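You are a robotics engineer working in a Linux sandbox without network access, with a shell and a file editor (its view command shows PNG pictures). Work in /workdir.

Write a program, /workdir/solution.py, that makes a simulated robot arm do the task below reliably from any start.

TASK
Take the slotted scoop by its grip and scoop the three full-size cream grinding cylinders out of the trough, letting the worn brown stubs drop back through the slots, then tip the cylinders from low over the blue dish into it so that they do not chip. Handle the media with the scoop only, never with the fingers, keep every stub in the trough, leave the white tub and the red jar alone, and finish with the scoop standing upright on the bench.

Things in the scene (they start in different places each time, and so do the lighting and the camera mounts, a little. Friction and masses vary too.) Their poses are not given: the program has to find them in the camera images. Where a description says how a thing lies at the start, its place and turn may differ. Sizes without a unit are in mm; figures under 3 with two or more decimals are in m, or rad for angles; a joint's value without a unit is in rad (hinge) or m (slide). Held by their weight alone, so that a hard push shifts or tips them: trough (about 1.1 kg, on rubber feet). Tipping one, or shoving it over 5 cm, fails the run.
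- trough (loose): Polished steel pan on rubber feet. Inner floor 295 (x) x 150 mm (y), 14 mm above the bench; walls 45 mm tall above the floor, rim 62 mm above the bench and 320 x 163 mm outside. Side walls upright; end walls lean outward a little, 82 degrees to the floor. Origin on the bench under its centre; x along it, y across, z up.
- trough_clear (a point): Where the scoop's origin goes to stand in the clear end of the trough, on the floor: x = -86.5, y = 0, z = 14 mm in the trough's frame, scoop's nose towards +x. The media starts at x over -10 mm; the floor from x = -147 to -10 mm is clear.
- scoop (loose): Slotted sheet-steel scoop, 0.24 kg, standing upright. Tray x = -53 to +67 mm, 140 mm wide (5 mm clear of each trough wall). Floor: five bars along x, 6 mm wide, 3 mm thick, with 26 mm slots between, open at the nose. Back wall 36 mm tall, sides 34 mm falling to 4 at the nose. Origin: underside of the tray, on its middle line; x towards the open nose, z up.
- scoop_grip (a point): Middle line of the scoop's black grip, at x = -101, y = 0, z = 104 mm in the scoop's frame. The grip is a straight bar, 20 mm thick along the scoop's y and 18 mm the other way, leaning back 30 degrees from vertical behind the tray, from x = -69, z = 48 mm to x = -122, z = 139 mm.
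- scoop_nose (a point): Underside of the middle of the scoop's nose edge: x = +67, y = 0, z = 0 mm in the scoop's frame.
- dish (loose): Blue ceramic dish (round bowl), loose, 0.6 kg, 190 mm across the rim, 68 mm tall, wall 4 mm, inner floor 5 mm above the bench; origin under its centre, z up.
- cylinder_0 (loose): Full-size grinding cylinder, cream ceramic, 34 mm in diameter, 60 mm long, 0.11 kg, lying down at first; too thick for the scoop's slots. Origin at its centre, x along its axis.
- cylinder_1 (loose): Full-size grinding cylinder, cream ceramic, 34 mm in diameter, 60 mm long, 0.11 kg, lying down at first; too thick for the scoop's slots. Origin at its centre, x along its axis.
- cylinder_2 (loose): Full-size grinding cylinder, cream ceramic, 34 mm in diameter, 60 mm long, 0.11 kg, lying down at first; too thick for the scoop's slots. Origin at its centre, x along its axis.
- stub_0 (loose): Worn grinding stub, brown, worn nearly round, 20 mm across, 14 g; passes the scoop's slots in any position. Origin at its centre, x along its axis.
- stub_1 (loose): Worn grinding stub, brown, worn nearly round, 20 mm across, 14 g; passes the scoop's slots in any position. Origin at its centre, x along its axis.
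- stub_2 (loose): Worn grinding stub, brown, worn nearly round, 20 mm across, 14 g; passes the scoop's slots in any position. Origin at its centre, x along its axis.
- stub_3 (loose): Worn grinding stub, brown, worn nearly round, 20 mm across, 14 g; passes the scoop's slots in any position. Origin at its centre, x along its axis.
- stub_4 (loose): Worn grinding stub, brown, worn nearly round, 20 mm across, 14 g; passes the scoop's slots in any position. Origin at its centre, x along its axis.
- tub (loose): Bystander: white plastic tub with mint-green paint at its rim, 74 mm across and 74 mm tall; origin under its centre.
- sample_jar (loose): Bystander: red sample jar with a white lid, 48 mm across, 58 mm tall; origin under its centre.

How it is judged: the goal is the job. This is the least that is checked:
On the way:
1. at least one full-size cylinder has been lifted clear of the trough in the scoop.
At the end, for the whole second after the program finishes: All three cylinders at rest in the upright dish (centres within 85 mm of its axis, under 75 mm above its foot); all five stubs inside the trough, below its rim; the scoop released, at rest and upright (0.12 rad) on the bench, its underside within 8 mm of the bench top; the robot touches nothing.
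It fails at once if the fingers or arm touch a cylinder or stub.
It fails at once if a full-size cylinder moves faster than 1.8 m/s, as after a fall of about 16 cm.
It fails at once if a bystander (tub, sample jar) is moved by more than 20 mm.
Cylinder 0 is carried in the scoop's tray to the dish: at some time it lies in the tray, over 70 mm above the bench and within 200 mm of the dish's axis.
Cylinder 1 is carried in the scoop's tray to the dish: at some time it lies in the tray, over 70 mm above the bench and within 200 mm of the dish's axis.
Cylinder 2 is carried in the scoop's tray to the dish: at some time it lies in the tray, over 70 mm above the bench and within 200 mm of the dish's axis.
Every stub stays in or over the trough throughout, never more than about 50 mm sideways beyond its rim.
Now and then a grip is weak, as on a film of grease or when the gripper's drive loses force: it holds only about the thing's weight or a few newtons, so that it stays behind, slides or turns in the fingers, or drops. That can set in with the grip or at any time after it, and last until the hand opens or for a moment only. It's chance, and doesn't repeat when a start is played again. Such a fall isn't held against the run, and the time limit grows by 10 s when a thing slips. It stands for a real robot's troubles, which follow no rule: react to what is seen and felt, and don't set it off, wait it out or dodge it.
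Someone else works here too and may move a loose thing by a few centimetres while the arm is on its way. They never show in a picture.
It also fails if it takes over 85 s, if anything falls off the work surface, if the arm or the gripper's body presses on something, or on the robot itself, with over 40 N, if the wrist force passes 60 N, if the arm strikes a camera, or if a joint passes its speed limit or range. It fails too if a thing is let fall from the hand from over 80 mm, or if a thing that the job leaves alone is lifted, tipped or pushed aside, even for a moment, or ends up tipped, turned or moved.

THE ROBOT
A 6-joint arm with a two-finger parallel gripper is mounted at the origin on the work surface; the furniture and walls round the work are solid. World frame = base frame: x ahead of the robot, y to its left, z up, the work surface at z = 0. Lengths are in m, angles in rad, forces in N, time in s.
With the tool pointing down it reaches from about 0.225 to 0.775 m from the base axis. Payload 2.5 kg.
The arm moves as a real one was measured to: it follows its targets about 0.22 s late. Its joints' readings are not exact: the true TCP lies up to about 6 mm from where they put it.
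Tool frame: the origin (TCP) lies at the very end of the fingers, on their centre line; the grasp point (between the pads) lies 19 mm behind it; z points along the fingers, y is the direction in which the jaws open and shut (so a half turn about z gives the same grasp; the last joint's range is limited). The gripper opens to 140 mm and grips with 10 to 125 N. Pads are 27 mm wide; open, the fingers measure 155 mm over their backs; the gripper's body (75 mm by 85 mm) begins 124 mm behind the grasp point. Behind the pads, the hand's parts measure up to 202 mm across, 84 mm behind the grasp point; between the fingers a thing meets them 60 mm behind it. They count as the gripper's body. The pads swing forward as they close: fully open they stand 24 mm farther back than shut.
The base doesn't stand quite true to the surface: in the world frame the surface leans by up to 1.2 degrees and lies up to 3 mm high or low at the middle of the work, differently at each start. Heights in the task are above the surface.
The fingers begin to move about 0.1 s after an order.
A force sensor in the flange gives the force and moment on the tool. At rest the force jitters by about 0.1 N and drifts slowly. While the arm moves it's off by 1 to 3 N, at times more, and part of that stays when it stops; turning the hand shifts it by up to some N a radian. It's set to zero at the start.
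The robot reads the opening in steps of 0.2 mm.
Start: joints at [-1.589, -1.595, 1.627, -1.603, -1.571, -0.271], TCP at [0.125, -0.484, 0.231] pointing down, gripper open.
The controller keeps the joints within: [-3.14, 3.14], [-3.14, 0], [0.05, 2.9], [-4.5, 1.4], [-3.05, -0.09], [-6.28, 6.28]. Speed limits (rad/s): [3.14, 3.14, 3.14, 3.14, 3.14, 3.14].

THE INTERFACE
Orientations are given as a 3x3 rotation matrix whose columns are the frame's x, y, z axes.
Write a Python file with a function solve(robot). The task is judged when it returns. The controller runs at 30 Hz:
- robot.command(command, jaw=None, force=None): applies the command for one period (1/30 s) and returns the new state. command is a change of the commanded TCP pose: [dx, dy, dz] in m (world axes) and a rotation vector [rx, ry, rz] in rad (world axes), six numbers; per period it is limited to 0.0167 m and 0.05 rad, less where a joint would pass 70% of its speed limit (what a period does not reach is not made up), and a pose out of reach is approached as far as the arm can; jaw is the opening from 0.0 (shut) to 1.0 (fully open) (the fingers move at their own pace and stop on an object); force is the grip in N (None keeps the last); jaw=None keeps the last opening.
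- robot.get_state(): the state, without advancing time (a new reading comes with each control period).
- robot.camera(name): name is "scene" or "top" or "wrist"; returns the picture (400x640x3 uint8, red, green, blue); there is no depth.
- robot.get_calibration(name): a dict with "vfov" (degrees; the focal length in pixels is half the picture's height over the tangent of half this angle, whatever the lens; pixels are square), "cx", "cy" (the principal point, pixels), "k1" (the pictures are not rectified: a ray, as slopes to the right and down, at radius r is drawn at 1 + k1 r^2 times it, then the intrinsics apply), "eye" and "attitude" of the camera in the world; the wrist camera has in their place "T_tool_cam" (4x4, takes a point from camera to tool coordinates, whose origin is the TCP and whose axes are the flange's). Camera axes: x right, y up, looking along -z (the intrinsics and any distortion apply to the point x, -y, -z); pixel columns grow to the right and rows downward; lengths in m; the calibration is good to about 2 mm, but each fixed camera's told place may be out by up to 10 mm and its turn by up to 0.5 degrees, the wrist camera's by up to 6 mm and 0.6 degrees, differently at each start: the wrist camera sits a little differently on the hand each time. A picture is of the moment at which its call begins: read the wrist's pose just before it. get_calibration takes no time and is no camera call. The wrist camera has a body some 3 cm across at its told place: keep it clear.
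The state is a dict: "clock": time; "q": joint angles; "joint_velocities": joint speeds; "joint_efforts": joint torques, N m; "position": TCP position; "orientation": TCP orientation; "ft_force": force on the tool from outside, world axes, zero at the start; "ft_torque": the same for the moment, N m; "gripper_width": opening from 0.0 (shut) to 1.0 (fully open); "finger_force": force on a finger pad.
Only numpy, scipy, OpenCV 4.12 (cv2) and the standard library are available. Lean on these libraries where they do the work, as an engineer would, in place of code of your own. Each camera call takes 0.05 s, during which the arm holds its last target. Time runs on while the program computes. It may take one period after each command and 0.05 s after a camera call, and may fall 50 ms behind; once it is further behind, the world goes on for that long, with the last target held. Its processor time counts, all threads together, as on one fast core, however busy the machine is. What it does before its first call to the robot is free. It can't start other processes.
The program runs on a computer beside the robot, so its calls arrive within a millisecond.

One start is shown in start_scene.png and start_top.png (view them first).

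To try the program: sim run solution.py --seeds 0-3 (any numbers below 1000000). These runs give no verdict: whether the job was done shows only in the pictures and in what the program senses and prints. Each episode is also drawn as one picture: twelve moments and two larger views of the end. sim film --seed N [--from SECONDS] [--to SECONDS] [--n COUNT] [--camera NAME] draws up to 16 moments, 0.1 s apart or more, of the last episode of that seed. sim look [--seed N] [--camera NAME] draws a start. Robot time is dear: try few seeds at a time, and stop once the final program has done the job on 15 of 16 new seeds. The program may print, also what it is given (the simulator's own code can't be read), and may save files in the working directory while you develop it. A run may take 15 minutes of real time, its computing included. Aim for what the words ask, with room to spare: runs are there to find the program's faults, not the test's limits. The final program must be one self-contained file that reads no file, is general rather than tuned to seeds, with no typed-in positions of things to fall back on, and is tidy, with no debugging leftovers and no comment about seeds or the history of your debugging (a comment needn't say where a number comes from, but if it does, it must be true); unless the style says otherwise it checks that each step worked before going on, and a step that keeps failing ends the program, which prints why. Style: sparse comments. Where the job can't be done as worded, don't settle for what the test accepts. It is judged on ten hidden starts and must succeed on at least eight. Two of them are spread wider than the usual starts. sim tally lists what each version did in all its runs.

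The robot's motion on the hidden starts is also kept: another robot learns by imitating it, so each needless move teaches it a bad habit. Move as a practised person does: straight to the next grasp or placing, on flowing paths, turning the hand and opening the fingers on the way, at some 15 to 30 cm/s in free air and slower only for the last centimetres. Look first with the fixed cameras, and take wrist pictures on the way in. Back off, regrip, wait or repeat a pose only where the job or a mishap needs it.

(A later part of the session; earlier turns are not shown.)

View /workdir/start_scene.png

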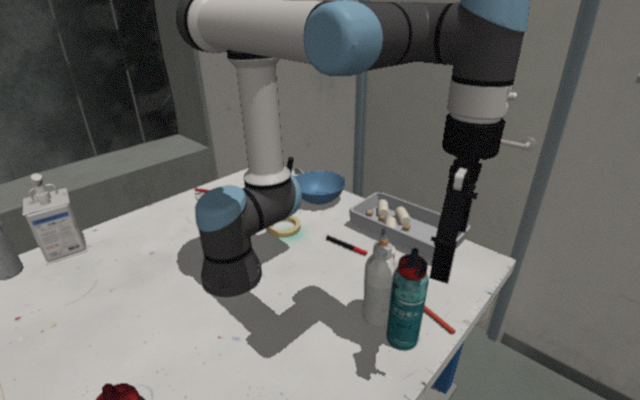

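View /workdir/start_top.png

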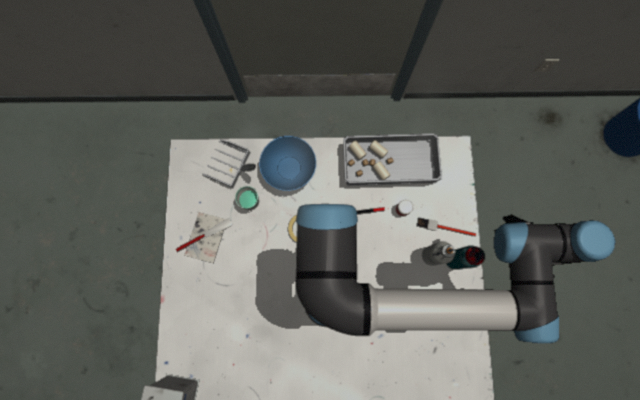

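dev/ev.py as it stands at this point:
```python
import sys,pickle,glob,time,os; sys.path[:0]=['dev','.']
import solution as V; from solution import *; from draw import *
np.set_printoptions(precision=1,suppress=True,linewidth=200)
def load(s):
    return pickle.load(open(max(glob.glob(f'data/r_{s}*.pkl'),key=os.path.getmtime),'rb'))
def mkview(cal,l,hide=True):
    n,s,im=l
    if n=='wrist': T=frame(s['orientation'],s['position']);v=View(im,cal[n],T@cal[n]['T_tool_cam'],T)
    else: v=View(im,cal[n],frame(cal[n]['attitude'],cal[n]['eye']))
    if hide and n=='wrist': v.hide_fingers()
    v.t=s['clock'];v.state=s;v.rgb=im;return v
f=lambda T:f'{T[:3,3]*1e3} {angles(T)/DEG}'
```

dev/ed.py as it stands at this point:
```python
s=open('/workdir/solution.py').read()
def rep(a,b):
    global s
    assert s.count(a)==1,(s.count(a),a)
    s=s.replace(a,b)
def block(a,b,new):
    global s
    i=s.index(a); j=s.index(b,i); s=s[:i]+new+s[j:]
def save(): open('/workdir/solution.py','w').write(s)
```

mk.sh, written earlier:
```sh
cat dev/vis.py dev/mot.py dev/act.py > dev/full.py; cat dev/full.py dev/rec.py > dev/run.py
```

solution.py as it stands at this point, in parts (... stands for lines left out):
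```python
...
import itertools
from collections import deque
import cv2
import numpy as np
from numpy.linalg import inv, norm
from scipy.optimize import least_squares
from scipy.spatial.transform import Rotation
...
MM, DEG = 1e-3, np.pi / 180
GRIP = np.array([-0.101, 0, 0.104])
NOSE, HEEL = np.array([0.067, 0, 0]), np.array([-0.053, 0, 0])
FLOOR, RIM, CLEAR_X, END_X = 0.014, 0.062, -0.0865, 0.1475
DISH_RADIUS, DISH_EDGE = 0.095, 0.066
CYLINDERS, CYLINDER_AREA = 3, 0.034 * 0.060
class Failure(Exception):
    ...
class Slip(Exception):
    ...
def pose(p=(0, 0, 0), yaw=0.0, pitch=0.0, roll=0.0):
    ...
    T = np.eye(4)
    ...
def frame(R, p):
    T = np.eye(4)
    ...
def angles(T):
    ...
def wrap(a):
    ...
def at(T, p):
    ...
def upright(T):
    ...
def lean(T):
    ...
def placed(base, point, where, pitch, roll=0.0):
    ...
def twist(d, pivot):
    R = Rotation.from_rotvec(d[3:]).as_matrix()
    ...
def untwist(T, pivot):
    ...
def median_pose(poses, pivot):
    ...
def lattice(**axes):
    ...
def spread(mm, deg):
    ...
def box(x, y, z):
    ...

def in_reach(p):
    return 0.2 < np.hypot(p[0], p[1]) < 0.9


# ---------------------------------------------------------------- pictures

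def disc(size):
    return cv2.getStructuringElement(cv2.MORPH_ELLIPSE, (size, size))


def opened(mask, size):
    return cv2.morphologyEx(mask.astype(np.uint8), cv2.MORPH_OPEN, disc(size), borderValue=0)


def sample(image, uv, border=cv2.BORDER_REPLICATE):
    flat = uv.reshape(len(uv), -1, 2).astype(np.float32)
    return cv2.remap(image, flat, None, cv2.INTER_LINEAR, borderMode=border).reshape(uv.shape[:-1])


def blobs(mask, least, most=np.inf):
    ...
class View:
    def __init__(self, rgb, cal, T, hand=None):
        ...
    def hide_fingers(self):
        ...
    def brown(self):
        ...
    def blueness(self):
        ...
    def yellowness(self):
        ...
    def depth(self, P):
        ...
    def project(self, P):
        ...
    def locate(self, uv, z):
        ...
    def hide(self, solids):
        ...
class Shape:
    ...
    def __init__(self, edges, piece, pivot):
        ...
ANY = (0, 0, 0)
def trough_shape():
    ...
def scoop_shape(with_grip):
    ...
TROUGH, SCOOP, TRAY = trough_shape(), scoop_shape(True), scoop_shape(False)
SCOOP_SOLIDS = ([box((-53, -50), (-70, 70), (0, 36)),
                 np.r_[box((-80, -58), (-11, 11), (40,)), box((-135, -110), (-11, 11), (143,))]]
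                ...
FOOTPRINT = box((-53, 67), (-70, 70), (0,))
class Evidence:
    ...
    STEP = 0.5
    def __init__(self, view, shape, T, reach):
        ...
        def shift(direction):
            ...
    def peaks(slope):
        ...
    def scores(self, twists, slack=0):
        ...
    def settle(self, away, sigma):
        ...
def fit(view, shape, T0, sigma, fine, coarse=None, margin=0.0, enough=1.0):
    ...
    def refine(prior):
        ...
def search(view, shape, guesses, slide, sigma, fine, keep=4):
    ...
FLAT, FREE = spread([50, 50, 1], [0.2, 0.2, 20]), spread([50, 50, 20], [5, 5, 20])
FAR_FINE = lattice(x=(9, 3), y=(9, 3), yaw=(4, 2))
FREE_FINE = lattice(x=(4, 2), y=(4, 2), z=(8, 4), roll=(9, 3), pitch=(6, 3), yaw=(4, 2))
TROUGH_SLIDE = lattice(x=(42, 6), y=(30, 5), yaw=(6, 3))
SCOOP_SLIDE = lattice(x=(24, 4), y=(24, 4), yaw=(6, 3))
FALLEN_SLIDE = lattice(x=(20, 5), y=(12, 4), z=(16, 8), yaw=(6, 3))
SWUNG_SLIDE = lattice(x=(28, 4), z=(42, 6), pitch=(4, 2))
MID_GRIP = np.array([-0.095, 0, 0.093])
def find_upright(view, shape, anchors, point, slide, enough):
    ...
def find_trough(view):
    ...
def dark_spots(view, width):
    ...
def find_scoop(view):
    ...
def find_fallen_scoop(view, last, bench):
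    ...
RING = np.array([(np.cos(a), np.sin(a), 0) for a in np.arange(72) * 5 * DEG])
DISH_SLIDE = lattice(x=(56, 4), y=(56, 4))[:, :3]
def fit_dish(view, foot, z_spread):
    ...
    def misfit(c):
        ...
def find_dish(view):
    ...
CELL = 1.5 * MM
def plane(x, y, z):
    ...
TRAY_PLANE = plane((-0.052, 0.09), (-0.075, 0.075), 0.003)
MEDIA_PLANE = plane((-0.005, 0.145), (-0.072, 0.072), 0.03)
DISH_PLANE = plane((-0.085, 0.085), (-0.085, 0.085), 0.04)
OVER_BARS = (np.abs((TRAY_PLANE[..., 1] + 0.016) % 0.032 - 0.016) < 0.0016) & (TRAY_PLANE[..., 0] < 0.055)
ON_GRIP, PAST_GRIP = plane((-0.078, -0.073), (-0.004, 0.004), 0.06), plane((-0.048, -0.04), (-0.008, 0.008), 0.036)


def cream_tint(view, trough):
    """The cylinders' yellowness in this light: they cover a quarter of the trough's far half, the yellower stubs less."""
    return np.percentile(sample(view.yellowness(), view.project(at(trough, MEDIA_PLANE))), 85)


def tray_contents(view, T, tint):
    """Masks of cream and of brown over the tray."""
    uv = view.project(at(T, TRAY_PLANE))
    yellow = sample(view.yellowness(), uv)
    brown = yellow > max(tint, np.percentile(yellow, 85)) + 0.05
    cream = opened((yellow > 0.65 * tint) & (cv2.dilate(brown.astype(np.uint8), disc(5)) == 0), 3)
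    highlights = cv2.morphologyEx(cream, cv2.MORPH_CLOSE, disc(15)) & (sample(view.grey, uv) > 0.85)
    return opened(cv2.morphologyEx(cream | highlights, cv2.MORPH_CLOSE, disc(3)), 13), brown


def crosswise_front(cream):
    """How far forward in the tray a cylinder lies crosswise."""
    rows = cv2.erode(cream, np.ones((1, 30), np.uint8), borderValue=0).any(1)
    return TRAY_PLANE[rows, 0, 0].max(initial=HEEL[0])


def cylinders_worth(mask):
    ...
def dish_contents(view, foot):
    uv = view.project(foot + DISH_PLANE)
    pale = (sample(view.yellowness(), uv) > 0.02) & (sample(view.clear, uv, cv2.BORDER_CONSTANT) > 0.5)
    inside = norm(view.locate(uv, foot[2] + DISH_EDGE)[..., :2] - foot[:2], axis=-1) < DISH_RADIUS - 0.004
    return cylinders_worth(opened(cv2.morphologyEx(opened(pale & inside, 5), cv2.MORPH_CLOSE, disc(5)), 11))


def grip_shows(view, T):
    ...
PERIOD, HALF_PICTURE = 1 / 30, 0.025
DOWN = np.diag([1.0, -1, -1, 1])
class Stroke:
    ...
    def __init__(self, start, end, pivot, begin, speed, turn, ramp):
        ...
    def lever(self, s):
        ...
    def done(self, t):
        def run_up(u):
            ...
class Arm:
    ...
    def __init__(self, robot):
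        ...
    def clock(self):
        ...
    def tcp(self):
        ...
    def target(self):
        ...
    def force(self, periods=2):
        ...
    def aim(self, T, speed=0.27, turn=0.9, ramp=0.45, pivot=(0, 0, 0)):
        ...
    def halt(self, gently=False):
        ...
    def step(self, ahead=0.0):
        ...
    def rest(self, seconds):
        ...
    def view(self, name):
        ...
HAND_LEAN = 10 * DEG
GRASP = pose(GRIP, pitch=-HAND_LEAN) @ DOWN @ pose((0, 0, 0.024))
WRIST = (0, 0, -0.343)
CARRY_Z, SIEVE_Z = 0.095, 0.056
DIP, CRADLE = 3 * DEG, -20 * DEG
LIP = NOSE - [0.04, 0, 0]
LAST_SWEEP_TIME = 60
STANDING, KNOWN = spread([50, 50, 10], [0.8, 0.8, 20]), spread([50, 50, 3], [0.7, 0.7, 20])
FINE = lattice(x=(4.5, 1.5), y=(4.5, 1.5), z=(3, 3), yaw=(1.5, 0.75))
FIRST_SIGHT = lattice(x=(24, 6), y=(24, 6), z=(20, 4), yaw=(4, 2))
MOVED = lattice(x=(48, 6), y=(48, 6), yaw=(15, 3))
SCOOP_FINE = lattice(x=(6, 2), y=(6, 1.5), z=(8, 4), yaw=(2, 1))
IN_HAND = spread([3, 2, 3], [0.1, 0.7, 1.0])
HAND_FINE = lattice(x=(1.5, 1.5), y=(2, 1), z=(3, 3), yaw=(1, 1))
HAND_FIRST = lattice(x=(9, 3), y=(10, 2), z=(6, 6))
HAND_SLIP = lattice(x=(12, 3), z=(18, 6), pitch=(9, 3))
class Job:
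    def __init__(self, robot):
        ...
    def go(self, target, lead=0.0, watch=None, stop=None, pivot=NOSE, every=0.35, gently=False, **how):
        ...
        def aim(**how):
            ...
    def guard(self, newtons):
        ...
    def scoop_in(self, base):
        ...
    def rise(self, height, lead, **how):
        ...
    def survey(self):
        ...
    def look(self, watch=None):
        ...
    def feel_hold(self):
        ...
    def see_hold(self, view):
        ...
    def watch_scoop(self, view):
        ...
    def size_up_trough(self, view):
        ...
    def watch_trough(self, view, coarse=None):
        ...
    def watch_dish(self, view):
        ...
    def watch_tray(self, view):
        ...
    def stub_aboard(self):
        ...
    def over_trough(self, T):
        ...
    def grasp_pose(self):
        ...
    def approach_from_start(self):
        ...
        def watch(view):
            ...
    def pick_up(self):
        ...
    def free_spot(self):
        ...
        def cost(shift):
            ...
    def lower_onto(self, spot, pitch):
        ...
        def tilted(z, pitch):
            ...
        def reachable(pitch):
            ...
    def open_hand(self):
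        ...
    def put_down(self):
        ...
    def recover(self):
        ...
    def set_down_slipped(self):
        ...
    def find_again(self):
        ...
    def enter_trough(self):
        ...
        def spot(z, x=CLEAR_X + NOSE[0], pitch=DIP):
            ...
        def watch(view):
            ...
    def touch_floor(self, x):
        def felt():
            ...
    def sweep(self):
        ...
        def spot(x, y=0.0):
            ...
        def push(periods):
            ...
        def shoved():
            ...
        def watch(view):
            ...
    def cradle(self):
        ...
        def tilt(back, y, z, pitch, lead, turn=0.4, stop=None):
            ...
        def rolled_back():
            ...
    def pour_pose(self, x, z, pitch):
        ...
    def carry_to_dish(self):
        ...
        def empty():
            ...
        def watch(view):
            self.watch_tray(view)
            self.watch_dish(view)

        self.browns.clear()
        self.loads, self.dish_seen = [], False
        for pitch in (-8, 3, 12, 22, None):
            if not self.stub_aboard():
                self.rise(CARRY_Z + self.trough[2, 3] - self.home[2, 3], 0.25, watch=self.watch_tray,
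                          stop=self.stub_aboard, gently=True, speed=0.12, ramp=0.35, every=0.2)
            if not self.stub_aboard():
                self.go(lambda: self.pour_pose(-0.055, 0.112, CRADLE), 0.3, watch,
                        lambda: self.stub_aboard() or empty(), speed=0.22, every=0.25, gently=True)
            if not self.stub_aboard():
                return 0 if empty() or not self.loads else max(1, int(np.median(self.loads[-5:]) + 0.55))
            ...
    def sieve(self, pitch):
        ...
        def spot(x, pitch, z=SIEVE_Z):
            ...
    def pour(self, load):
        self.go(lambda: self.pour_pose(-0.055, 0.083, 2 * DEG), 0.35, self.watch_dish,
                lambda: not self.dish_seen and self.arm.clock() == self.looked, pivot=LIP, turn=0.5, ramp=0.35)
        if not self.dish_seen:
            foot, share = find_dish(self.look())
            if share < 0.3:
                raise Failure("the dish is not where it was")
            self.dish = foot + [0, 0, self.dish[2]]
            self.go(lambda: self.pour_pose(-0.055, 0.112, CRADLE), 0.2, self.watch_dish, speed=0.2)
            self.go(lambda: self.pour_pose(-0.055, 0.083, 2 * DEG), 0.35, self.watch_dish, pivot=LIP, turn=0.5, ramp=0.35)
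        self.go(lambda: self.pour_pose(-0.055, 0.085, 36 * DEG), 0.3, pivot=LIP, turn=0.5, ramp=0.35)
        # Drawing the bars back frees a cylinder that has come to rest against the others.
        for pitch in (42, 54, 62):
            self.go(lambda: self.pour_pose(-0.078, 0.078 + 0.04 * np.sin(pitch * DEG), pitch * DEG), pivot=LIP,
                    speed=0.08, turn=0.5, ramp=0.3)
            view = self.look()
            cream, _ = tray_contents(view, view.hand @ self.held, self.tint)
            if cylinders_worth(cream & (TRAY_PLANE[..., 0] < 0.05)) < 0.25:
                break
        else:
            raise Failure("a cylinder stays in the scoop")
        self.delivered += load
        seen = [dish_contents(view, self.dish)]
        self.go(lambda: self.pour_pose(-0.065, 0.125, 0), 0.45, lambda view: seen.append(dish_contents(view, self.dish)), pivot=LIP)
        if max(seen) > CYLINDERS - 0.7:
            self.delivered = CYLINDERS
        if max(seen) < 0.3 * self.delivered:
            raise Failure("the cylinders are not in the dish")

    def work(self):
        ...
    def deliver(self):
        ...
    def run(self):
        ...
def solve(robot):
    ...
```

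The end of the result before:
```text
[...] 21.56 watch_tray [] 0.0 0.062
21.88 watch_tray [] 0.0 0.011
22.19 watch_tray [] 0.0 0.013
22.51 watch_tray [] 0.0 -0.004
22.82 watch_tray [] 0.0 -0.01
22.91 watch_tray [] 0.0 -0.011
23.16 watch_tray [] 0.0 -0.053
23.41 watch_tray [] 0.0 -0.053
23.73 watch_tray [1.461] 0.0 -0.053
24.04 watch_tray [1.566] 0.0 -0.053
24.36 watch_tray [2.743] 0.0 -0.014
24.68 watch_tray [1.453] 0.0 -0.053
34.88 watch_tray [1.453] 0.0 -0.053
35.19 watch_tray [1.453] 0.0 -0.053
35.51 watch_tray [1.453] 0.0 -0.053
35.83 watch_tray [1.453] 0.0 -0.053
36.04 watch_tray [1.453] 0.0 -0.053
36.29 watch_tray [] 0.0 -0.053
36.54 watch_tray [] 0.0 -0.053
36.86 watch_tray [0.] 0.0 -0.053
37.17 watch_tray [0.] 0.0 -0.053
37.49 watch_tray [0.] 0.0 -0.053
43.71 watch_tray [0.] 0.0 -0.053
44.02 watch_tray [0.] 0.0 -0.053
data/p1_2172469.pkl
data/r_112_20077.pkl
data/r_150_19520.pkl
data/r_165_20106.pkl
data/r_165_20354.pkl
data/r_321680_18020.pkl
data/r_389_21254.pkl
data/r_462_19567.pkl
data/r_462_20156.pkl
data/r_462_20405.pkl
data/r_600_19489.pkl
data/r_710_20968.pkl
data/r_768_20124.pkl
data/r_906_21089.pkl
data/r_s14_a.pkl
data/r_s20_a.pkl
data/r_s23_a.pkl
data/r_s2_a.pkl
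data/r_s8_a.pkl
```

```bash
cd /workdir && export OMP_NUM_THREADS=1 OPENBLAS_NUM_THREADS=1 && cat > dev/t14.py <<'EOF'
# collects tray views (carry phase) from the recorded runs
from ev import *
out=[]
for s,t0,t1,n in (('389',23.1,25.5,3),('389',36.2,37.6,0),('165',15.4,19.6,3),('462',14.5,17,3),('768',13,16,3),('112',13.5,16,3),('150',19,22,3),('600',12.8,17,3),('906',13.4,16.5,3),('s8',14.5,17,3),('s14',14,16.5,3),('s20',14,16.5,3)):
    cal,log,tr=load(s)
    class R:
        def get_state(s): return tr[0][1]
    j=Job(R());j.held=j.seat=j.anchor=inv(GRASP)@pose((0,0,-.005));j.trough=j.trough_guess=find_trough(mkview(cal,log[0]))[0];[j.size_up_trough(mkview(cal,l)) for l in log[1:6]]
    for l in log[1:]:
        if l[0]!='wrist' or not t0<l[1]['clock']<t1: continue
        v=mkview(cal,l,False)
        try: j.see_hold(v)
        except Slip: continue
        out.append((s,n,cal,l,v.hand@j.held,j.tint))
    print(s,j.tint,len(out))
pickle.dump(out,open('/tmp/trays.pkl','wb'))
EOF
python3 dev/t14.py && cat > dev/t15.py <<'EOF'
from ev import *
D=pickle.load(open('/tmp/trays.pkl','rb'));rows=[];by={}
for d in D: by.setdefault((d[0],d[1]),[]).append(d)
for k,L in by.items():
    o=[];ims=[]
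    for s,n,cal,l,T,tint in L:
        v=mkview(cal,l,False);cream,brown=tray_contents(v,T,tint);o.append(cylinders_worth(cream)/1.1)
        uv=v.project(at(T,TRAY_PLANE)).astype(np.float32)
        rgb=cv2.remap(v.rgb,uv,None,cv2.INTER_LINEAR)[...,::-1];y=np.clip(sample(v.yellowness(),uv)/tint*110+60,0,255).astype(np.uint8)
        ims.append(np.hstack([rgb,np.dstack([y]*3),np.dstack([cream*255,cream*255,cream*255|brown.astype(np.uint8)*255])])[::-1,::1])
    print(k,round(tint,3),np.round(o,1))
    rows.append(np.hstack([ims[int(i)] for i in np.linspace(0,len(ims)-1,4)]))
cv2.imwrite('m.png',cv2.resize(np.vstack(rows),None,fx=1.4,fy=1.4))
EOF
python3 dev/t15.py
```

View /workdir/m.png

```text
389 0.06267783045768738 4
389 0.06267783045768738 7
165 0.06822702288627625 21
462 0.06722070276737213 29
768 0.0698370486497879 39
112 0.07022088766098022 48
150 0.06874729692935944 58
600 0.06835584342479706 72
906 0.06891237199306488 82
s8 0.12955814599990845 88
s14 0.06724642217159271 95
s20 0.06865479052066803 101
('389', 3) 0.063 [1.8 1.4 2.  1.4]
('389', 0) 0.063 [0. 0. 0.]
('165', 3) 0.068 [2.6 2.6 2.5 2.5 2.6 2.6 2.6 2.7 2.9 2.8 2.8 2.8 2.8 2.8]
('462', 3) 0.067 [2.9 3.  2.9 2.9 3.  2.9 3.  2.9]
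('768', 3) 0.07 [2.9 2.9 2.9 2.8 2.8 2.8 2.8 2.8 2.8 2.7]
('112', 3) 0.07 [3.1 3.  3.  3.  2.9 2.9 2.9 2.9 2.9]
('150', 3) 0.069 [3.1 3.  3.  3.  2.9 2.9 2.9 2.9 2.9 2.9]
('600', 3) 0.068 [2.8 2.8 2.8 2.7 2.7 2.8 2.8 2.8 2.8 2.8 2.8 2.8 2.8 2.8]
('906', 3) 0.069 [2.8 2.9 2.9 2.9 2.9 2.9 2.9 2.9 2.9 2.8]
('s8', 3) 0.13 [2.5 3.  2.8 3.2 2.9 3. ]
('s14', 3) 0.067 [3.  2.9 3.  2.9 3.  2.9 2.9]
('s20', 3) 0.069 [2.9 2.9 2.9 2.8 2.7 2.8]
```

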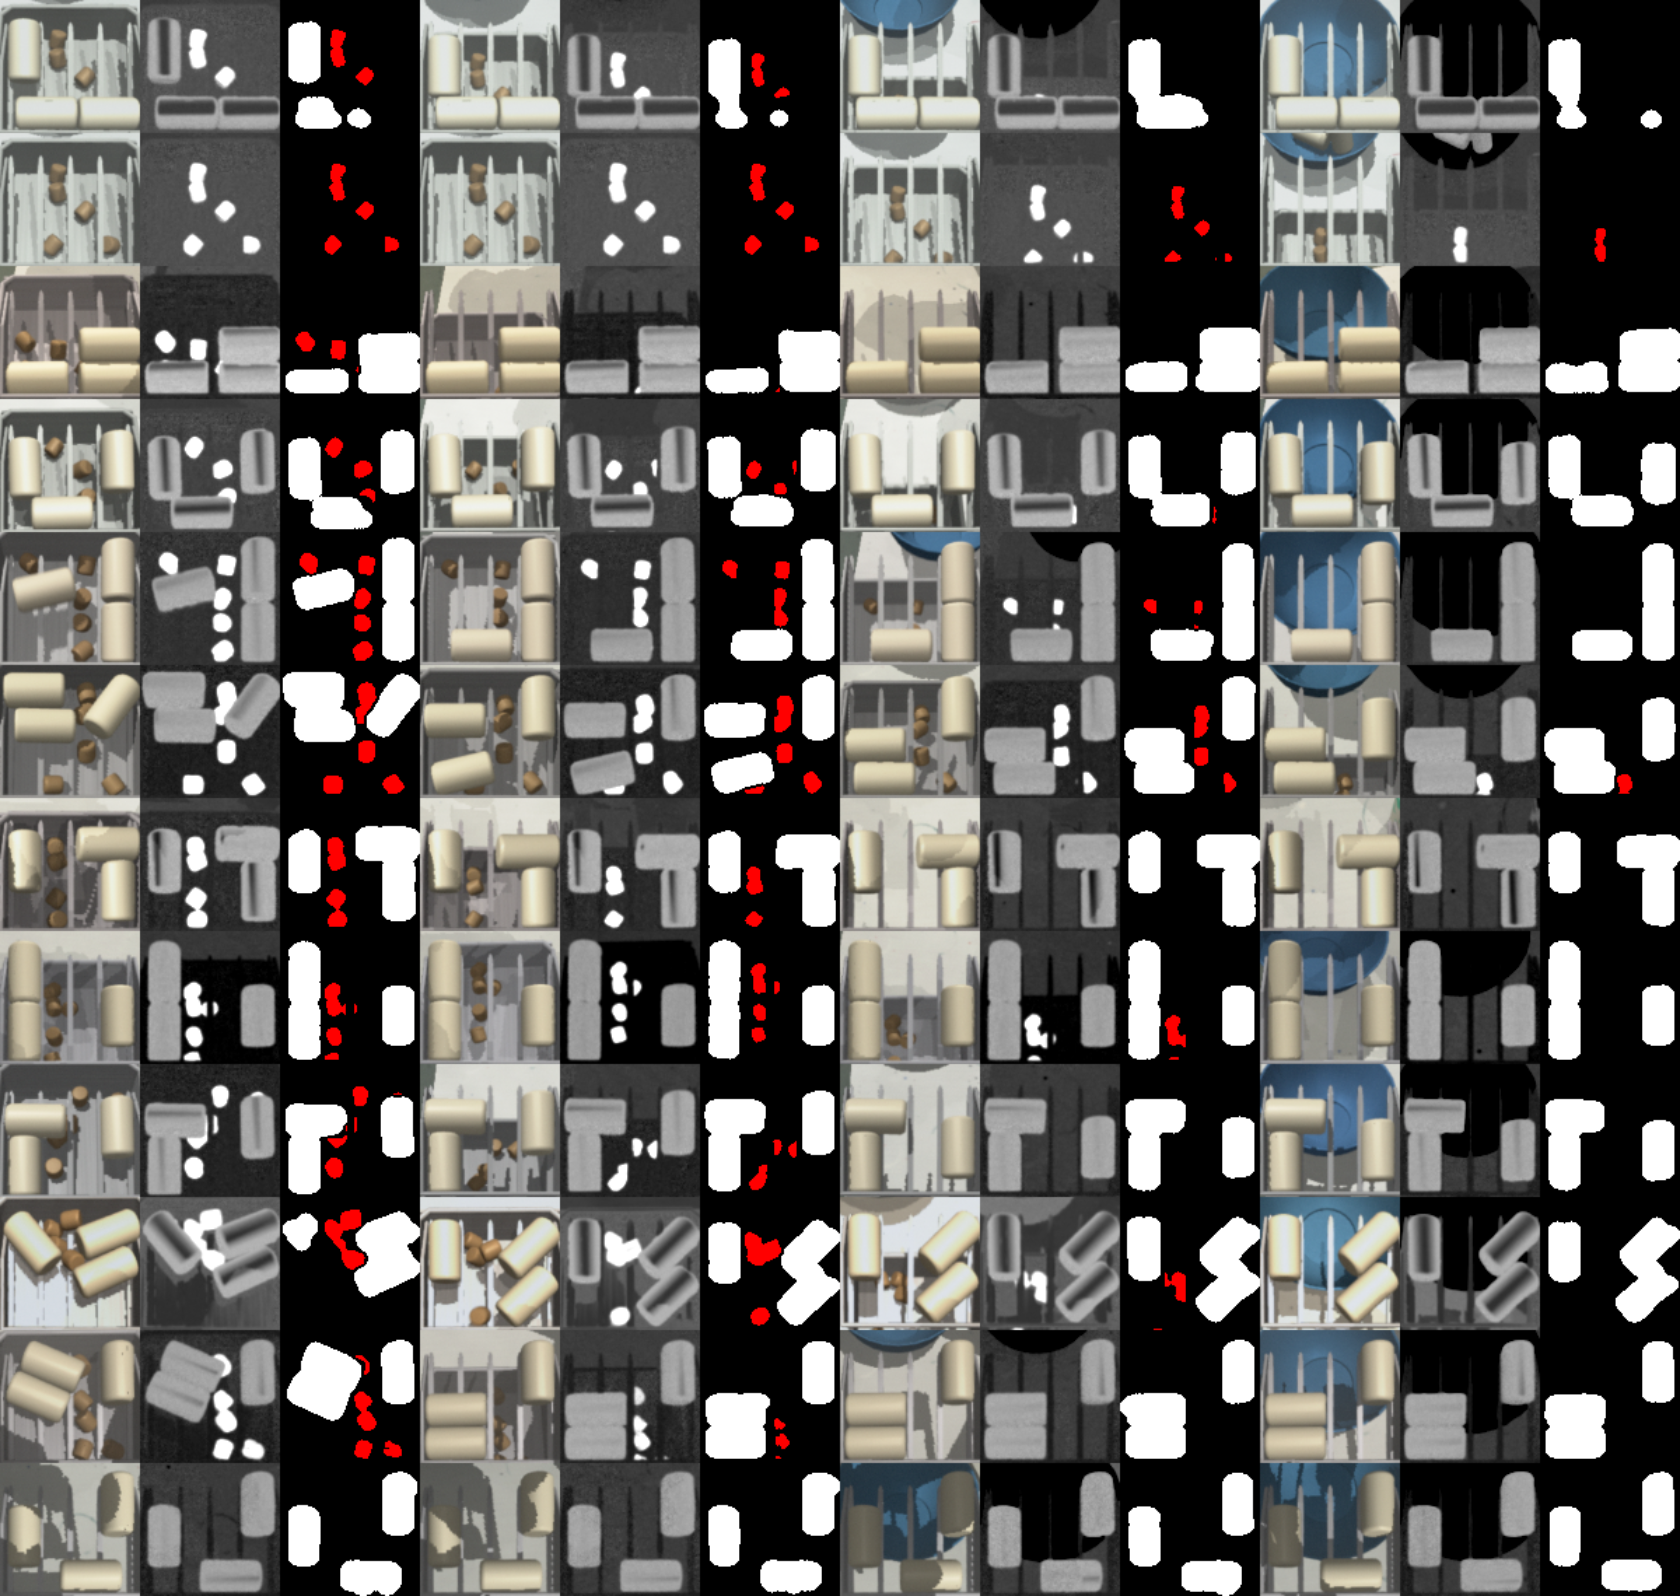

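```bash
cd /workdir && export OMP_NUM_THREADS=1 OPENBLAS_NUM_THREADS=1 && cat > dev/t16.py <<'EOF'
# adds views of the empty tray over the full dish, and prints raw profiles
from ev import *
out=pickle.load(open('/tmp/trays.pkl','rb'));out=[o for o in out if o[1]>=0]
tints={o[0]:o[5] for o in out}
for s,t0,t1 in (('389',27.9,29.6),('165',22,24),('462',19.5,21.7),('906',19,21),('768',18.3,20.5),('s8',20,23)):
    cal,log,tr=load(s)
    class R:
        def get_state(s): return tr[0][1]
    j=Job(R());j.held=j.seat=j.anchor=inv(GRASP)@pose((0,0,-.005))
    for l in log[1:]:
        if l[0]!='wrist' or not t0-3<l[1]['clock']<t1: continue
        v=mkview(cal,l,False)
        try: j.see_hold(v)
        except Slip: continue
        if v.t>t0: out.append((s,-1,cal,l,v.hand@j.held,tints[s]))
pickle.dump(out,open('/tmp/trays.pkl','wb'))
for s,n,cal,l,T,tint in [out[3],[o for o in out if o[0]=='462'][3],[o for o in out if o[0]=='s8'][3]]:
    v=mkview(cal,l,False);uv=v.project(at(T,TRAY_PLANE))
    print(s,'col');print(np.round(sample(v.yellowness(),uv)[:26,75]/tint*10).astype(int));print(np.round(sample(v.grey,uv)[:26,75]*100).astype(int));print(sample(v.rgb[...,1].astype(np.float32),uv)[:26,75].astype(int))
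    print('row');print(np.round(sample(v.yellowness(),uv)[50]/tint*10).astype(int));print(np.round(sample(v.grey,uv)[50]*100).astype(int));print(sample(v.rgb[...,1].astype(np.float32),uv)[50].astype(int))
EOF
python3 dev/t16.py; python3 dev/t15.py | tail -6
```

```text
389 col
[ 1  2  4  7  9 10 10 10 10 10 10  9  7  3  1  0  0  0  0  0  0  2  4  7  8  6]
[ 78  80  60  48  53  61  68  75  80  86  90  94  97  98 100 100 100 100 100 100 100  98  91  91  93  80]
[184 196 136 109 126 146 161 175 188 200 212 220 225 226 227 227 227 227 227 227 227 226 206 213 222 190]
row
[  1   1   1   1   1   4   9  10  10  10  10   9   7   5   2   1   0   0   0   1   2   6   9  10  10  10  10   9   7   3  -3 -17 -29 -30 -30 -30 -30 -30 -31 -31 -31 -31 -31 -31 -31 -31 -30 -23  -7
   0   1  -2 -13 -27 -31 -31 -31 -31 -31 -31 -31 -31 -31 -31 -30 -29 -28 -29 -25 -10   0   1   0  -6 -19 -27 -27 -27 -27 -26 -25 -25 -25 -25 -25 -24 -23 -23 -23 -19  -8   0   1   1   2   1   0   0
   1   1]
[ 79  76  52  36  35  43  61  74  82  87  92  95  96  98  99 100 100 100 100 100  99  97  95  93  89  84  78  70  65  73  78  65  57  56  56  56  56  56  56  55  55  56  56  56  56  56  57  61  77
  90  91  87  73  60  57  57  57  57  58  57  57  57  57  56  54  47  46  51  52  64  85  91  89  76  57  48  47  46  45  44  44  43  42  41  40  40  40  39  38  38  46  65  73  75  72  45  33  32
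  32  33]
[182 186 115  81  82  97 147 175 193 204 215 221 224 226 226 226 226 227 227 226 226 226 222 219 211 199 184 163 147 172 193 146 133 131 131 134 135 133 133 131 132 132 132 133 131 134 134 137 179
 212 210 206 169 136 132 133 134 136 137 137 134 133 132 133 130 107 107 123 121 143 204 213 207 182 128 112 112 110 106 105 105 102 100  98  97  95  96  93  91  92 103 159 171 173 190  94  77  77
  78  80]
462 col
[0 1 1 1 1 1 0 1 1 0 1 1 0 0 0 0 0 0 0 1 0 0 1 1 1 0]
[50 71 76 57 45 43 43 43 43 43 43 42 42 42 43 49 64 76 79 79 78 78 78 79 78 79]
[111 176 193 127 105 104 101 103 105 104 102 101 101 100 100 108 153 185 189 188 189 188 187 188 187 188]
row
[ 0  1  0  0  1  5 10 11 11 11 10 10  9  8  7  5  3  1  1  3  5  8  9 10 11 11 11 11 10  5  2  1  0  1  1  1  1  1  1  1  1  1  1  1  2  1  1  0  0  0  0  0  0  1  1  0  0  1  0  0  1  1  1  1  1  0
  0  1  0  0  0  2  6 10 11 11 11 11 11 11 11 10  8  6  4  3  3  3  5  7  8  9 10 10 11 11  8  3  1  0]
[ 79  76  55  32  26  34  52  66  75  82  86  90  92  95  98 100 102 103 102 102  99  96  94  91  88  84  78  71  63  64  66  47  33  31  31  30  28  29  31  31  31  31  31  31  31  31  32  42  67
  87  90  84  59  35  30  30  31  31  30  30  31  30  30  30  30  30  30  30  32  48  65  57  44  47  56  64  70  76  80  84  88  91  94  98 100 101 102 101 100  98  96  94  92  88  83  68  41  24
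  23  23]
[178 193 133  69  63  78 130 161 182 197 207 215 221 226 231 237 241 241 241 240 236 229 224 219 211 202 188 172 149 150 177 109  79  77  79  74  69  73  78  79  77  77  79  78  77  78  78  92 162
 212 215 209 139  78  74  77  75  79  72  76  78  74  76  74  75  74  74  78  73 117 165 141  97 115 136 154 172 183 193 202 211 219 225 233 238 240 241 241 238 233 227 224 221 211 201 173  92  55
  58  57]
s8 col
[ 2  2  3  2  2  3  3  3  4  6  9 10 11 11 11 11 11 11 11 10 10  8  5  2  0  0]
[ 76  56  59  78  73  51  43  42  42  43  47  55  62  68  73  77  81  84  86  88  90  92  95  98 100 101]
[180 117 129 190 173 106  96  97  97  97 107 128 145 157 169 178 186 194 198 205 211 216 223 225 225 225]
row
[ 1  1  2  3  4  6 10 11 10  9  8  7  5  4  2  1  0 -1  0  1  2  4  6  7  8 10 11 10  8  2 -1  0  2  3  3  3  3  3  3  3  3  3  3  3  3  3  3  1 -1 -1 -1 -1 -1  1  3  4  6  9 11 11 10 11 11 11 10  9
  6  4  3  3  4  5  6  7  8  9 10 10 11 11 11 11 11 10  7  5  3  3  3  3  1 -1 -1 -1  0  2  3  3  3  3]
[ 90  87  61  32  28  43  61  75  84  90  93  94  96  97  98 100 101 101 100 100  99  97  96  94  92  89  83  75  70  82  84  58  39  36  36  36  36  36  36  36  36  36  36  36  35  34  31  39  67
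  92 100  95  75  47  35  31  29  28  29  29  30  32  39  52  69  82  92  96  98  98  97  96  95  94  93  91  89  86  82  77  70  62  53  42  34  30  29  30  32  34  42  72  97  95  72  41  26  22
  22  22]
[199 211 138  63  58 100 143 177 197 211 221 225 226 226 225 225 226 225 224 225 226 225 225 224 220 209 194 173 149 189 206 116  78  76  79  78  77  77  80  77  77  78  79  78  75  73  68  75 153
 215 225 220 173  89  74  69  65  69  69  70  72  74  82 116 162 198 219 224 225 225 225 224 225 224 223 217 211 202 188 178 164 146 125  97  75  65  63  67  73  77  82 170 224 223 164  86  56  50
  52  52]
('389', -1) 0.063 [0.  0.3 0. ]
('165', -1) 0.068 [0.  0.  0.6 1.  0.  0. ]
('462', -1) 0.067 [0.  0.2 0.5 1.  0. ]
('906', -1) 0.069 [0.  0.  0.5 0.8 0.2]
('768', -1) 0.07 [0.  0.5 1.4 0.8 0.  0. ]
('s8', -1) 0.13 [1.4 0.  0.  0.  0.  0. ]
```

```bash
cd /workdir && export OMP_NUM_THREADS=1 OPENBLAS_NUM_THREADS=1 && cat > /tmp/e3.py <<'EOF'
import sys; sys.path.insert(0,'dev')
from ed import *
block("def tray_contents(view, T, tint):", "def crosswise_front", '''def tray_contents(view, T, tint):
    """Masks of cream and of brown over the tray. Cream no wider than a slot lies below it."""
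    uv = view.project(at(T, TRAY_PLANE))
    yellow = sample(view.yellowness(), uv)
    brown = yellow > max(tint, np.percentile(yellow, 85)) + 0.05
    yellow *= cv2.dilate(brown.astype(np.uint8), disc(5)) == 0
    highlights = closed(yellow > 0.5 * tint, 17) & (sample(view.grey, uv) > 0.87)
    return opened(closed(opened(yellow > 0.65 * tint, 3) | highlights, 3), 21, 11), brown


''')
block("def disc(size):", "def sample(", '''def disc(width, height=None):
    return cv2.getStructuringElement(cv2.MORPH_ELLIPSE, (width, height or width))


def opened(mask, *size):
    return cv2.morphologyEx(mask.astype(np.uint8), cv2.MORPH_OPEN, disc(*size), borderValue=0)


def closed(mask, size):
    return cv2.morphologyEx(mask.astype(np.uint8), cv2.MORPH_CLOSE, disc(size))


''')
rep("pale = (sample(view.yellowness(), uv) > 0.02) &", "pale = (sample(view.blueness(), uv) < 0.04) &")
rep("opened(cv2.morphologyEx(opened(pale & inside, 5), cv2.MORPH_CLOSE, disc(5)), 11)", "opened(closed(opened(pale & inside, 5), 5), 11)")
save()
EOF
python3 /tmp/e3.py; python3 dev/t15.py
```

View /workdir/m.png

```text
('389', 3) 0.063 [2.9 2.9 2.9 2.8]
('389', 0) 0.063 [0. 0. 0.]
('165', 3) 0.068 [2.9 2.9 2.9 2.8 2.9 2.9 2.8 2.9 2.8 2.8 2.8 2.8 2.8 2.8]
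('462', 3) 0.067 [2.9 2.9 2.9 2.9 3.  3.  3.  2.9]
('768', 3) 0.07 [2.9 2.8 2.9 2.8 2.8 2.8 2.8 2.8 2.7 2.7]
('112', 3) 0.07 [3.  3.  2.9 2.9 2.9 2.9 2.9 2.9 2.9]
('150', 3) 0.069 [3.  3.  3.  3.  2.9 2.9 2.9 2.9 2.9 2.9]
('600', 3) 0.068 [2.8 2.8 2.8 2.7 2.7 2.8 2.8 2.8 2.8 2.7 2.8 2.8 2.8 2.8]
('906', 3) 0.069 [2.8 2.8 2.9 2.9 2.9 2.9 2.8 2.8 2.8 2.8]
('s8', 3) 0.13 [3.  3.  2.9 3.2 3.1 3.1]
('s14', 3) 0.067 [2.9 2.9 3.  2.9 2.9 2.8 2.8]
('s20', 3) 0.069 [2.8 2.8 2.8 2.7 2.7 2.7]
('389', -1) 0.063 [0.  0.4 0. ]
('165', -1) 0.068 [0.  0.  0.6 0.7 0.2 0. ]
('462', -1) 0.067 [0.  0.2 0.  0.3 0. ]
('906', -1) 0.069 [0.  0.  0.5 0.4 0. ]
('768', -1) 0.07 [0.  0.4 1.3 1.1 0.  0. ]
('s8', -1) 0.13 [1.1 0.  0.  0.  0.3 0.6]
```

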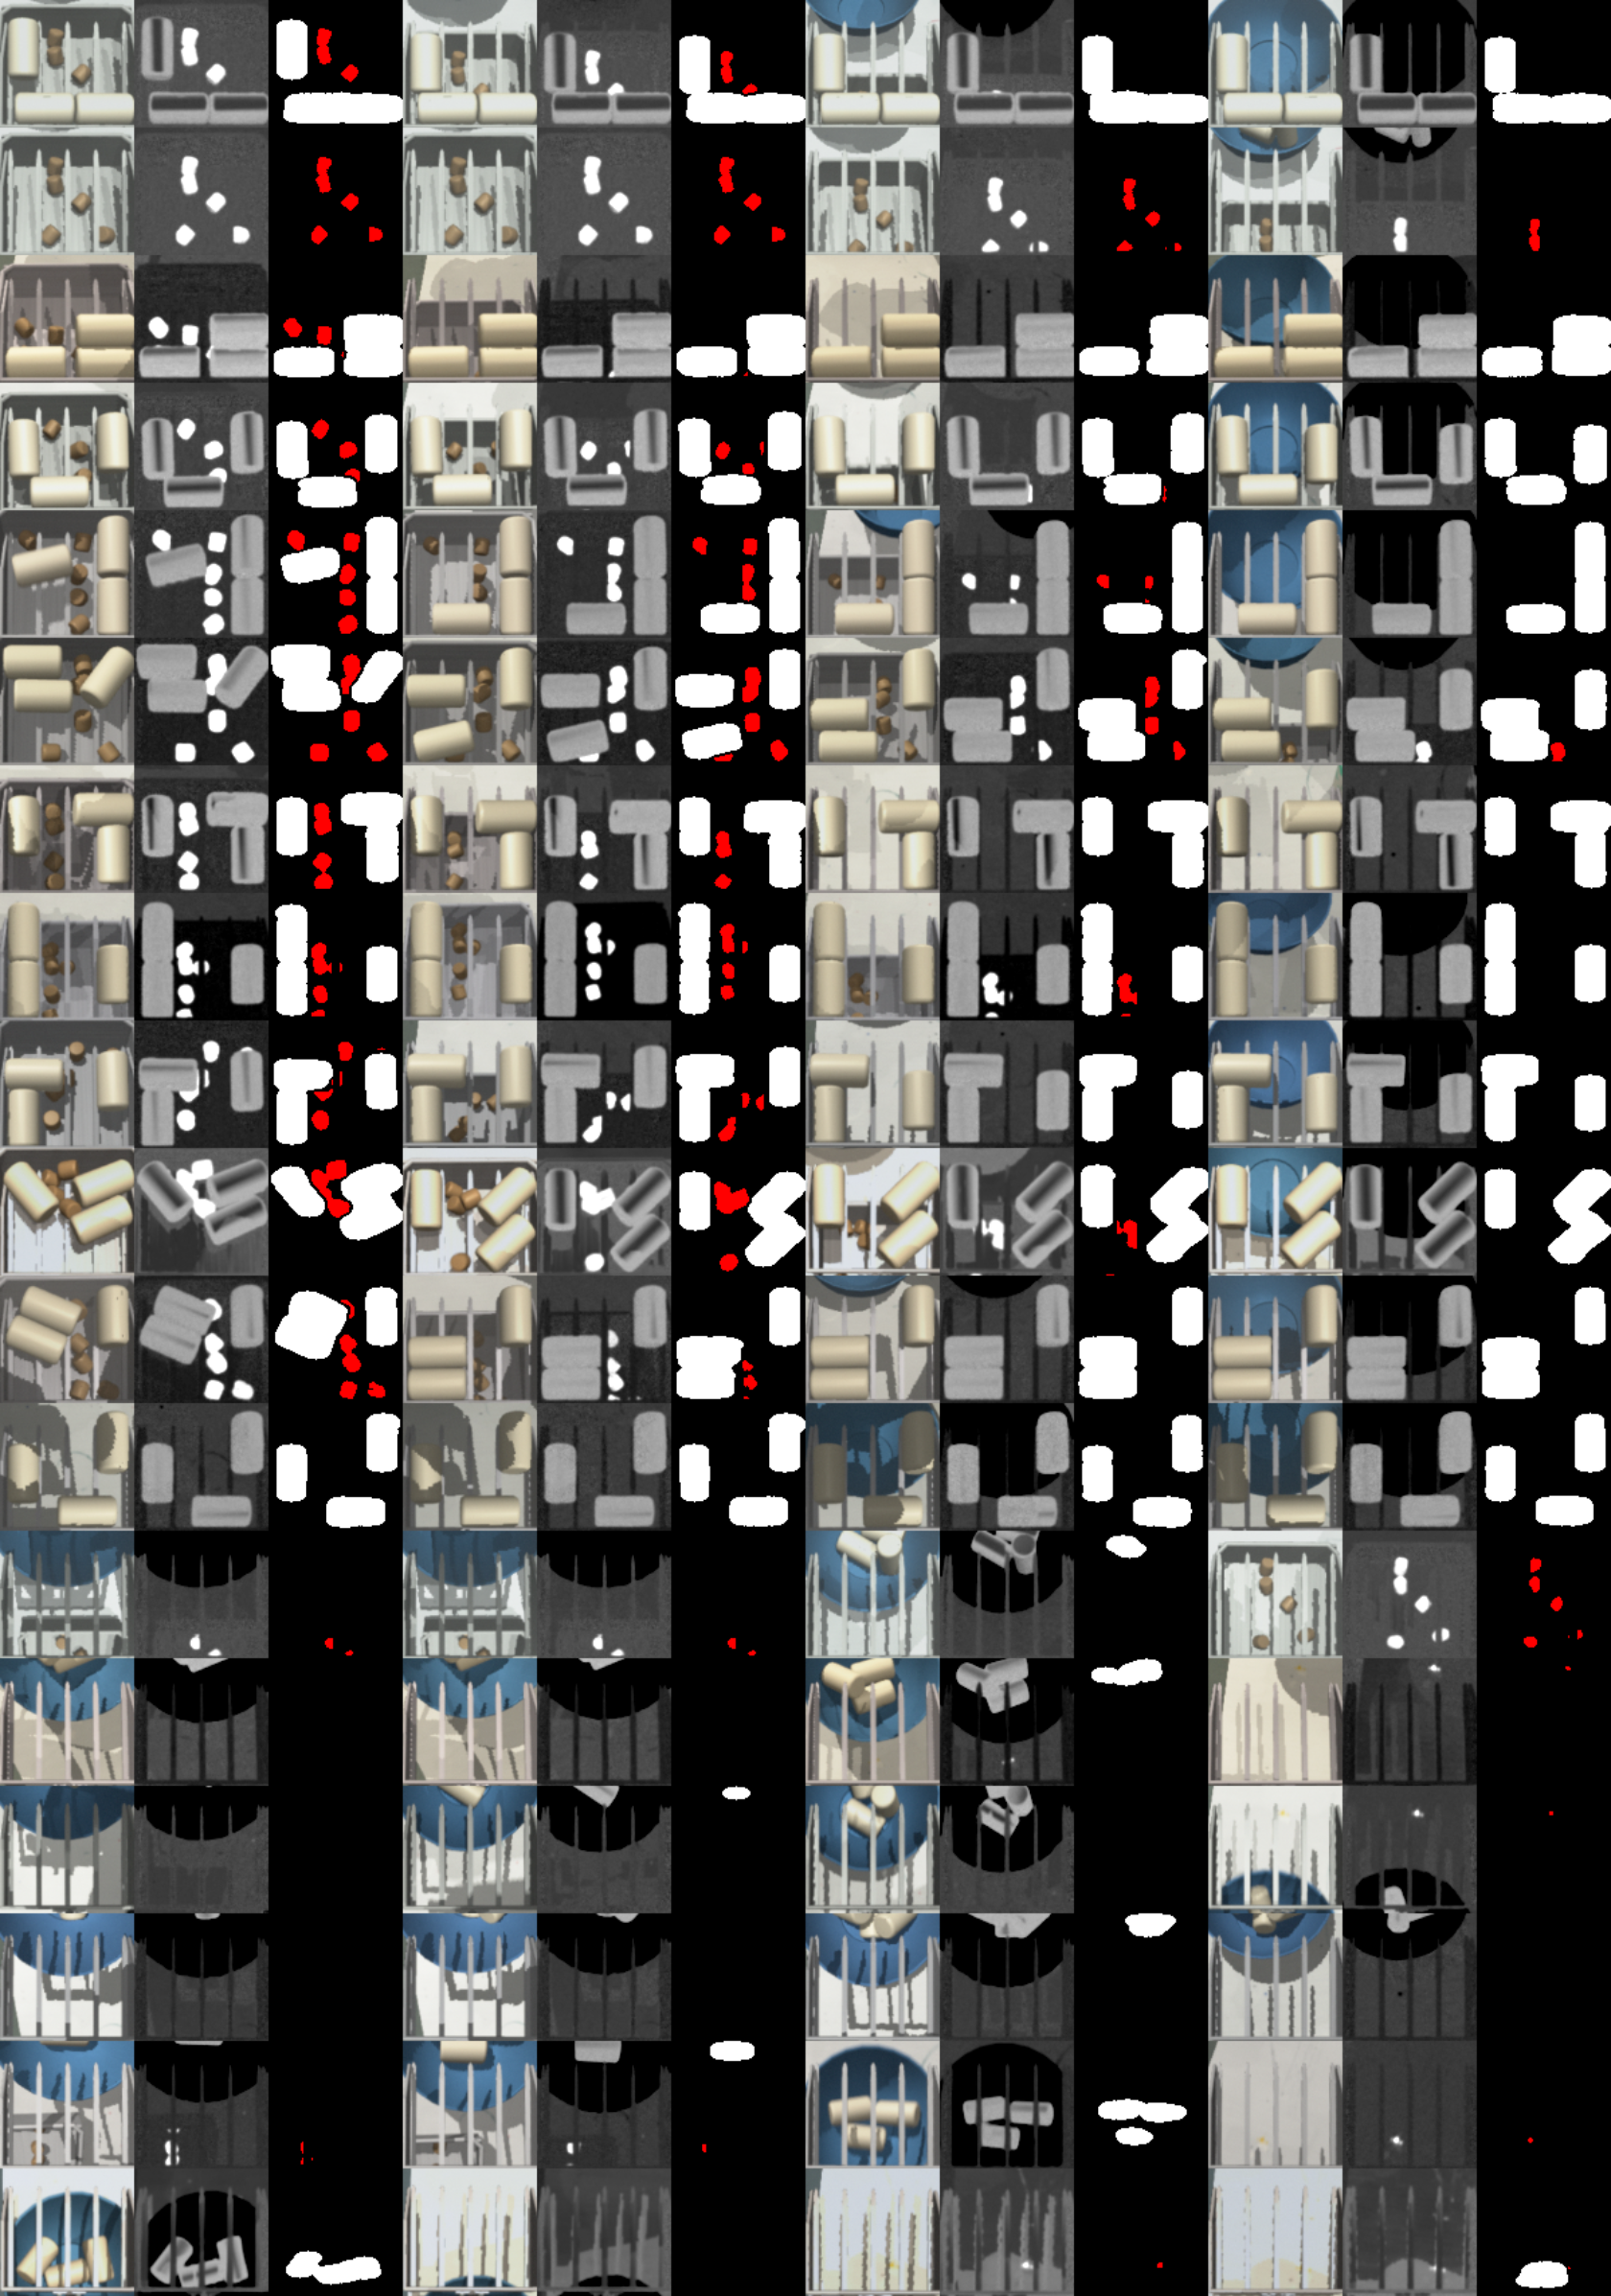

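```bash
cd /workdir && export OMP_NUM_THREADS=1 OPENBLAS_NUM_THREADS=1 && cat > /tmp/e4.py <<'EOF'
import sys; sys.path.insert(0,'dev')
from ed import *
rep("highlights, 3), 21, 11)", "highlights, 3), 19, 11)")
rep("np.median(self.loads[-5:])", "np.median(self.loads[-3:])")
rep("        self.delivered += load\n", "")
rep("        self.go(lambda: self.pour_pose(-0.055, 0.085, 36 * DEG)", "        self.delivered += load\n        self.go(lambda: self.pour_pose(-0.055, 0.085, 36 * DEG)")
rep("CYLINDERS - 0.7", "CYLINDERS - 0.5")
rep("if max(seen) < 0.3 * self.delivered:", "if max(seen) < 0.3 * load:")
save()
EOF
python3 /tmp/e4.py; python3 dev/t15.py | head -12; cat > dev/t17.py <<'EOF'
from ev import *
D=pickle.load(open('/tmp/trays.pkl','rb'));o={}
for s,n,cal,l,T,tint in D:
    if n>=0: continue
    v=mkview(cal,l,False);v.hide([at(T,x) for x in SCOOP_SOLIDS]);v.hide_fingers()
    foot,share=find_dish(v)
    if share>.25: o.setdefault(s,[]).append(round(float(dish_contents(v,foot)),2))
print(o)
EOF
python3 dev/t17.py; sh mk.sh && (cat dev/run.py; echo "PLAN=[('enter_trough',1.5,0.6,'drop'),('cradle',1.2,0.25,'drop')]"; cat dev/emuB.py) > dev/runB.py && sim run dev/runB.py --seeds 104
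```

```text
('389', 3) 0.063 [2.9 2.9 2.9 2.8]
('389', 0) 0.063 [0. 0. 0.]
('165', 3) 0.068 [2.9 2.9 2.9 2.8 2.9 2.9 2.9 2.9 2.9 2.8 2.8 2.8 2.9 2.8]
('462', 3) 0.067 [2.9 2.9 2.9 2.9 3.  3.  3.  2.9]
('768', 3) 0.07 [2.9 2.9 2.9 2.8 2.8 2.8 2.8 2.8 2.7 2.7]
('112', 3) 0.07 [3.  3.  2.9 3.  2.9 2.9 2.9 2.9 2.9]
('150', 3) 0.069 [3.1 3.  3.  3.  2.9 2.9 2.9 2.9 2.9 2.9]
('600', 3) 0.068 [2.8 2.8 2.8 2.7 2.7 2.8 2.8 2.8 2.8 2.8 2.8 2.8 2.8 2.8]
('906', 3) 0.069 [2.8 2.8 2.9 2.9 2.9 2.9 2.8 2.8 2.8 2.8]
('s8', 3) 0.13 [3.  3.1 2.9 3.2 3.1 3.1]
('s14', 3) 0.067 [2.9 2.9 3.  2.9 2.9 2.8 2.8]
('s20', 3) 0.069 [2.9 2.8 2.9 2.8 2.7 2.7]
{'389': [0.96, 2.17], '165': [2.67, 2.59, 2.7, 2.36, 3.02], '462': [1.27, 1.82, 2.29, 1.9, 0.92], '906': [2.14, 2.44, 2.25, 1.65, 2.6], '768': [1.05, 2.82, 2.39, 1.81, 1.77, 1.31], 's8': [1.64]}
seed 104: stopped at 38.16 s: the program stopped with an error, or used up its computing time (38.16 s, 0.14 s of it while the program computed)
  peaks (forces smoothed over 0.04 s; joint_speed as a share of its limit): {'wrist_N': 17.64, 'joint_speed': 0.29}
  printed:
    Traceback (most recent call last):
      File "/workdir/dev/runB.py", line 1227, in solve
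        _pk.dump((cal, r.log[::1 + len(r.log) // 105], r.tr), open(name + '.pkl', 'wb')); open(name + '.txt', 'w').write('\n'.join(_L)); _b.print(name)
        ~~~~~~~~^^^^^^^^^^^^^^^^^^^^^^^^^^^^^^^^^^^^^^^^^^^^^^^^^^^^^^^^^^^^^^^^^^^^^^^^
    OSError: [Errno 27] File too large
    4.9 s: the grip lost its force
    5.58 set_down_slipped [447.8 364.4   8.5  84.9   0.3  -0.1]
    5.58 recover [447.8 364.4   7.7  85.   -0.    0. ]
    6.78 emulation over
    18.02 enter_trough 0.01
    20.88 sweep [142.9  -0.5  10.5  -0.    3.2   0.1]
    22.2 s: the grip lost its force
    22.36 emulation over
    22.88 set_down_slipped [ 452.8 -206.1   15.6   86.    -0.1   -0.2]
    22.88 recover [ 452.8 -206.7   15.5   86.6   -0.     0. ]
    24.5 s: the grip lost its force
    25.12 set_down_slipped [ 452.4 -203.4   16.3   86.2    0.3   -0.1]
    25.12 recover [ 452.3 -203.5   15.4   86.3   -0.     0. ]
    26.73 sweep [144.6   0.6  11.6   0.3   2.6   0. ]
    28.11 cradle
    29.99 carry_to_dish 3.0 [2.916 2.889 2.881 2.852]
    Done: the cylinders are in the dish and the scoop stands on the bench.
    dish [2.44, 2.42, 2.33] final [448.7 367.4   6.4  84.4   0.4   0.5] 0.549 0.955
seed 104 drawn, picture: /workdir/pics/film_23_104.png
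1 run
```

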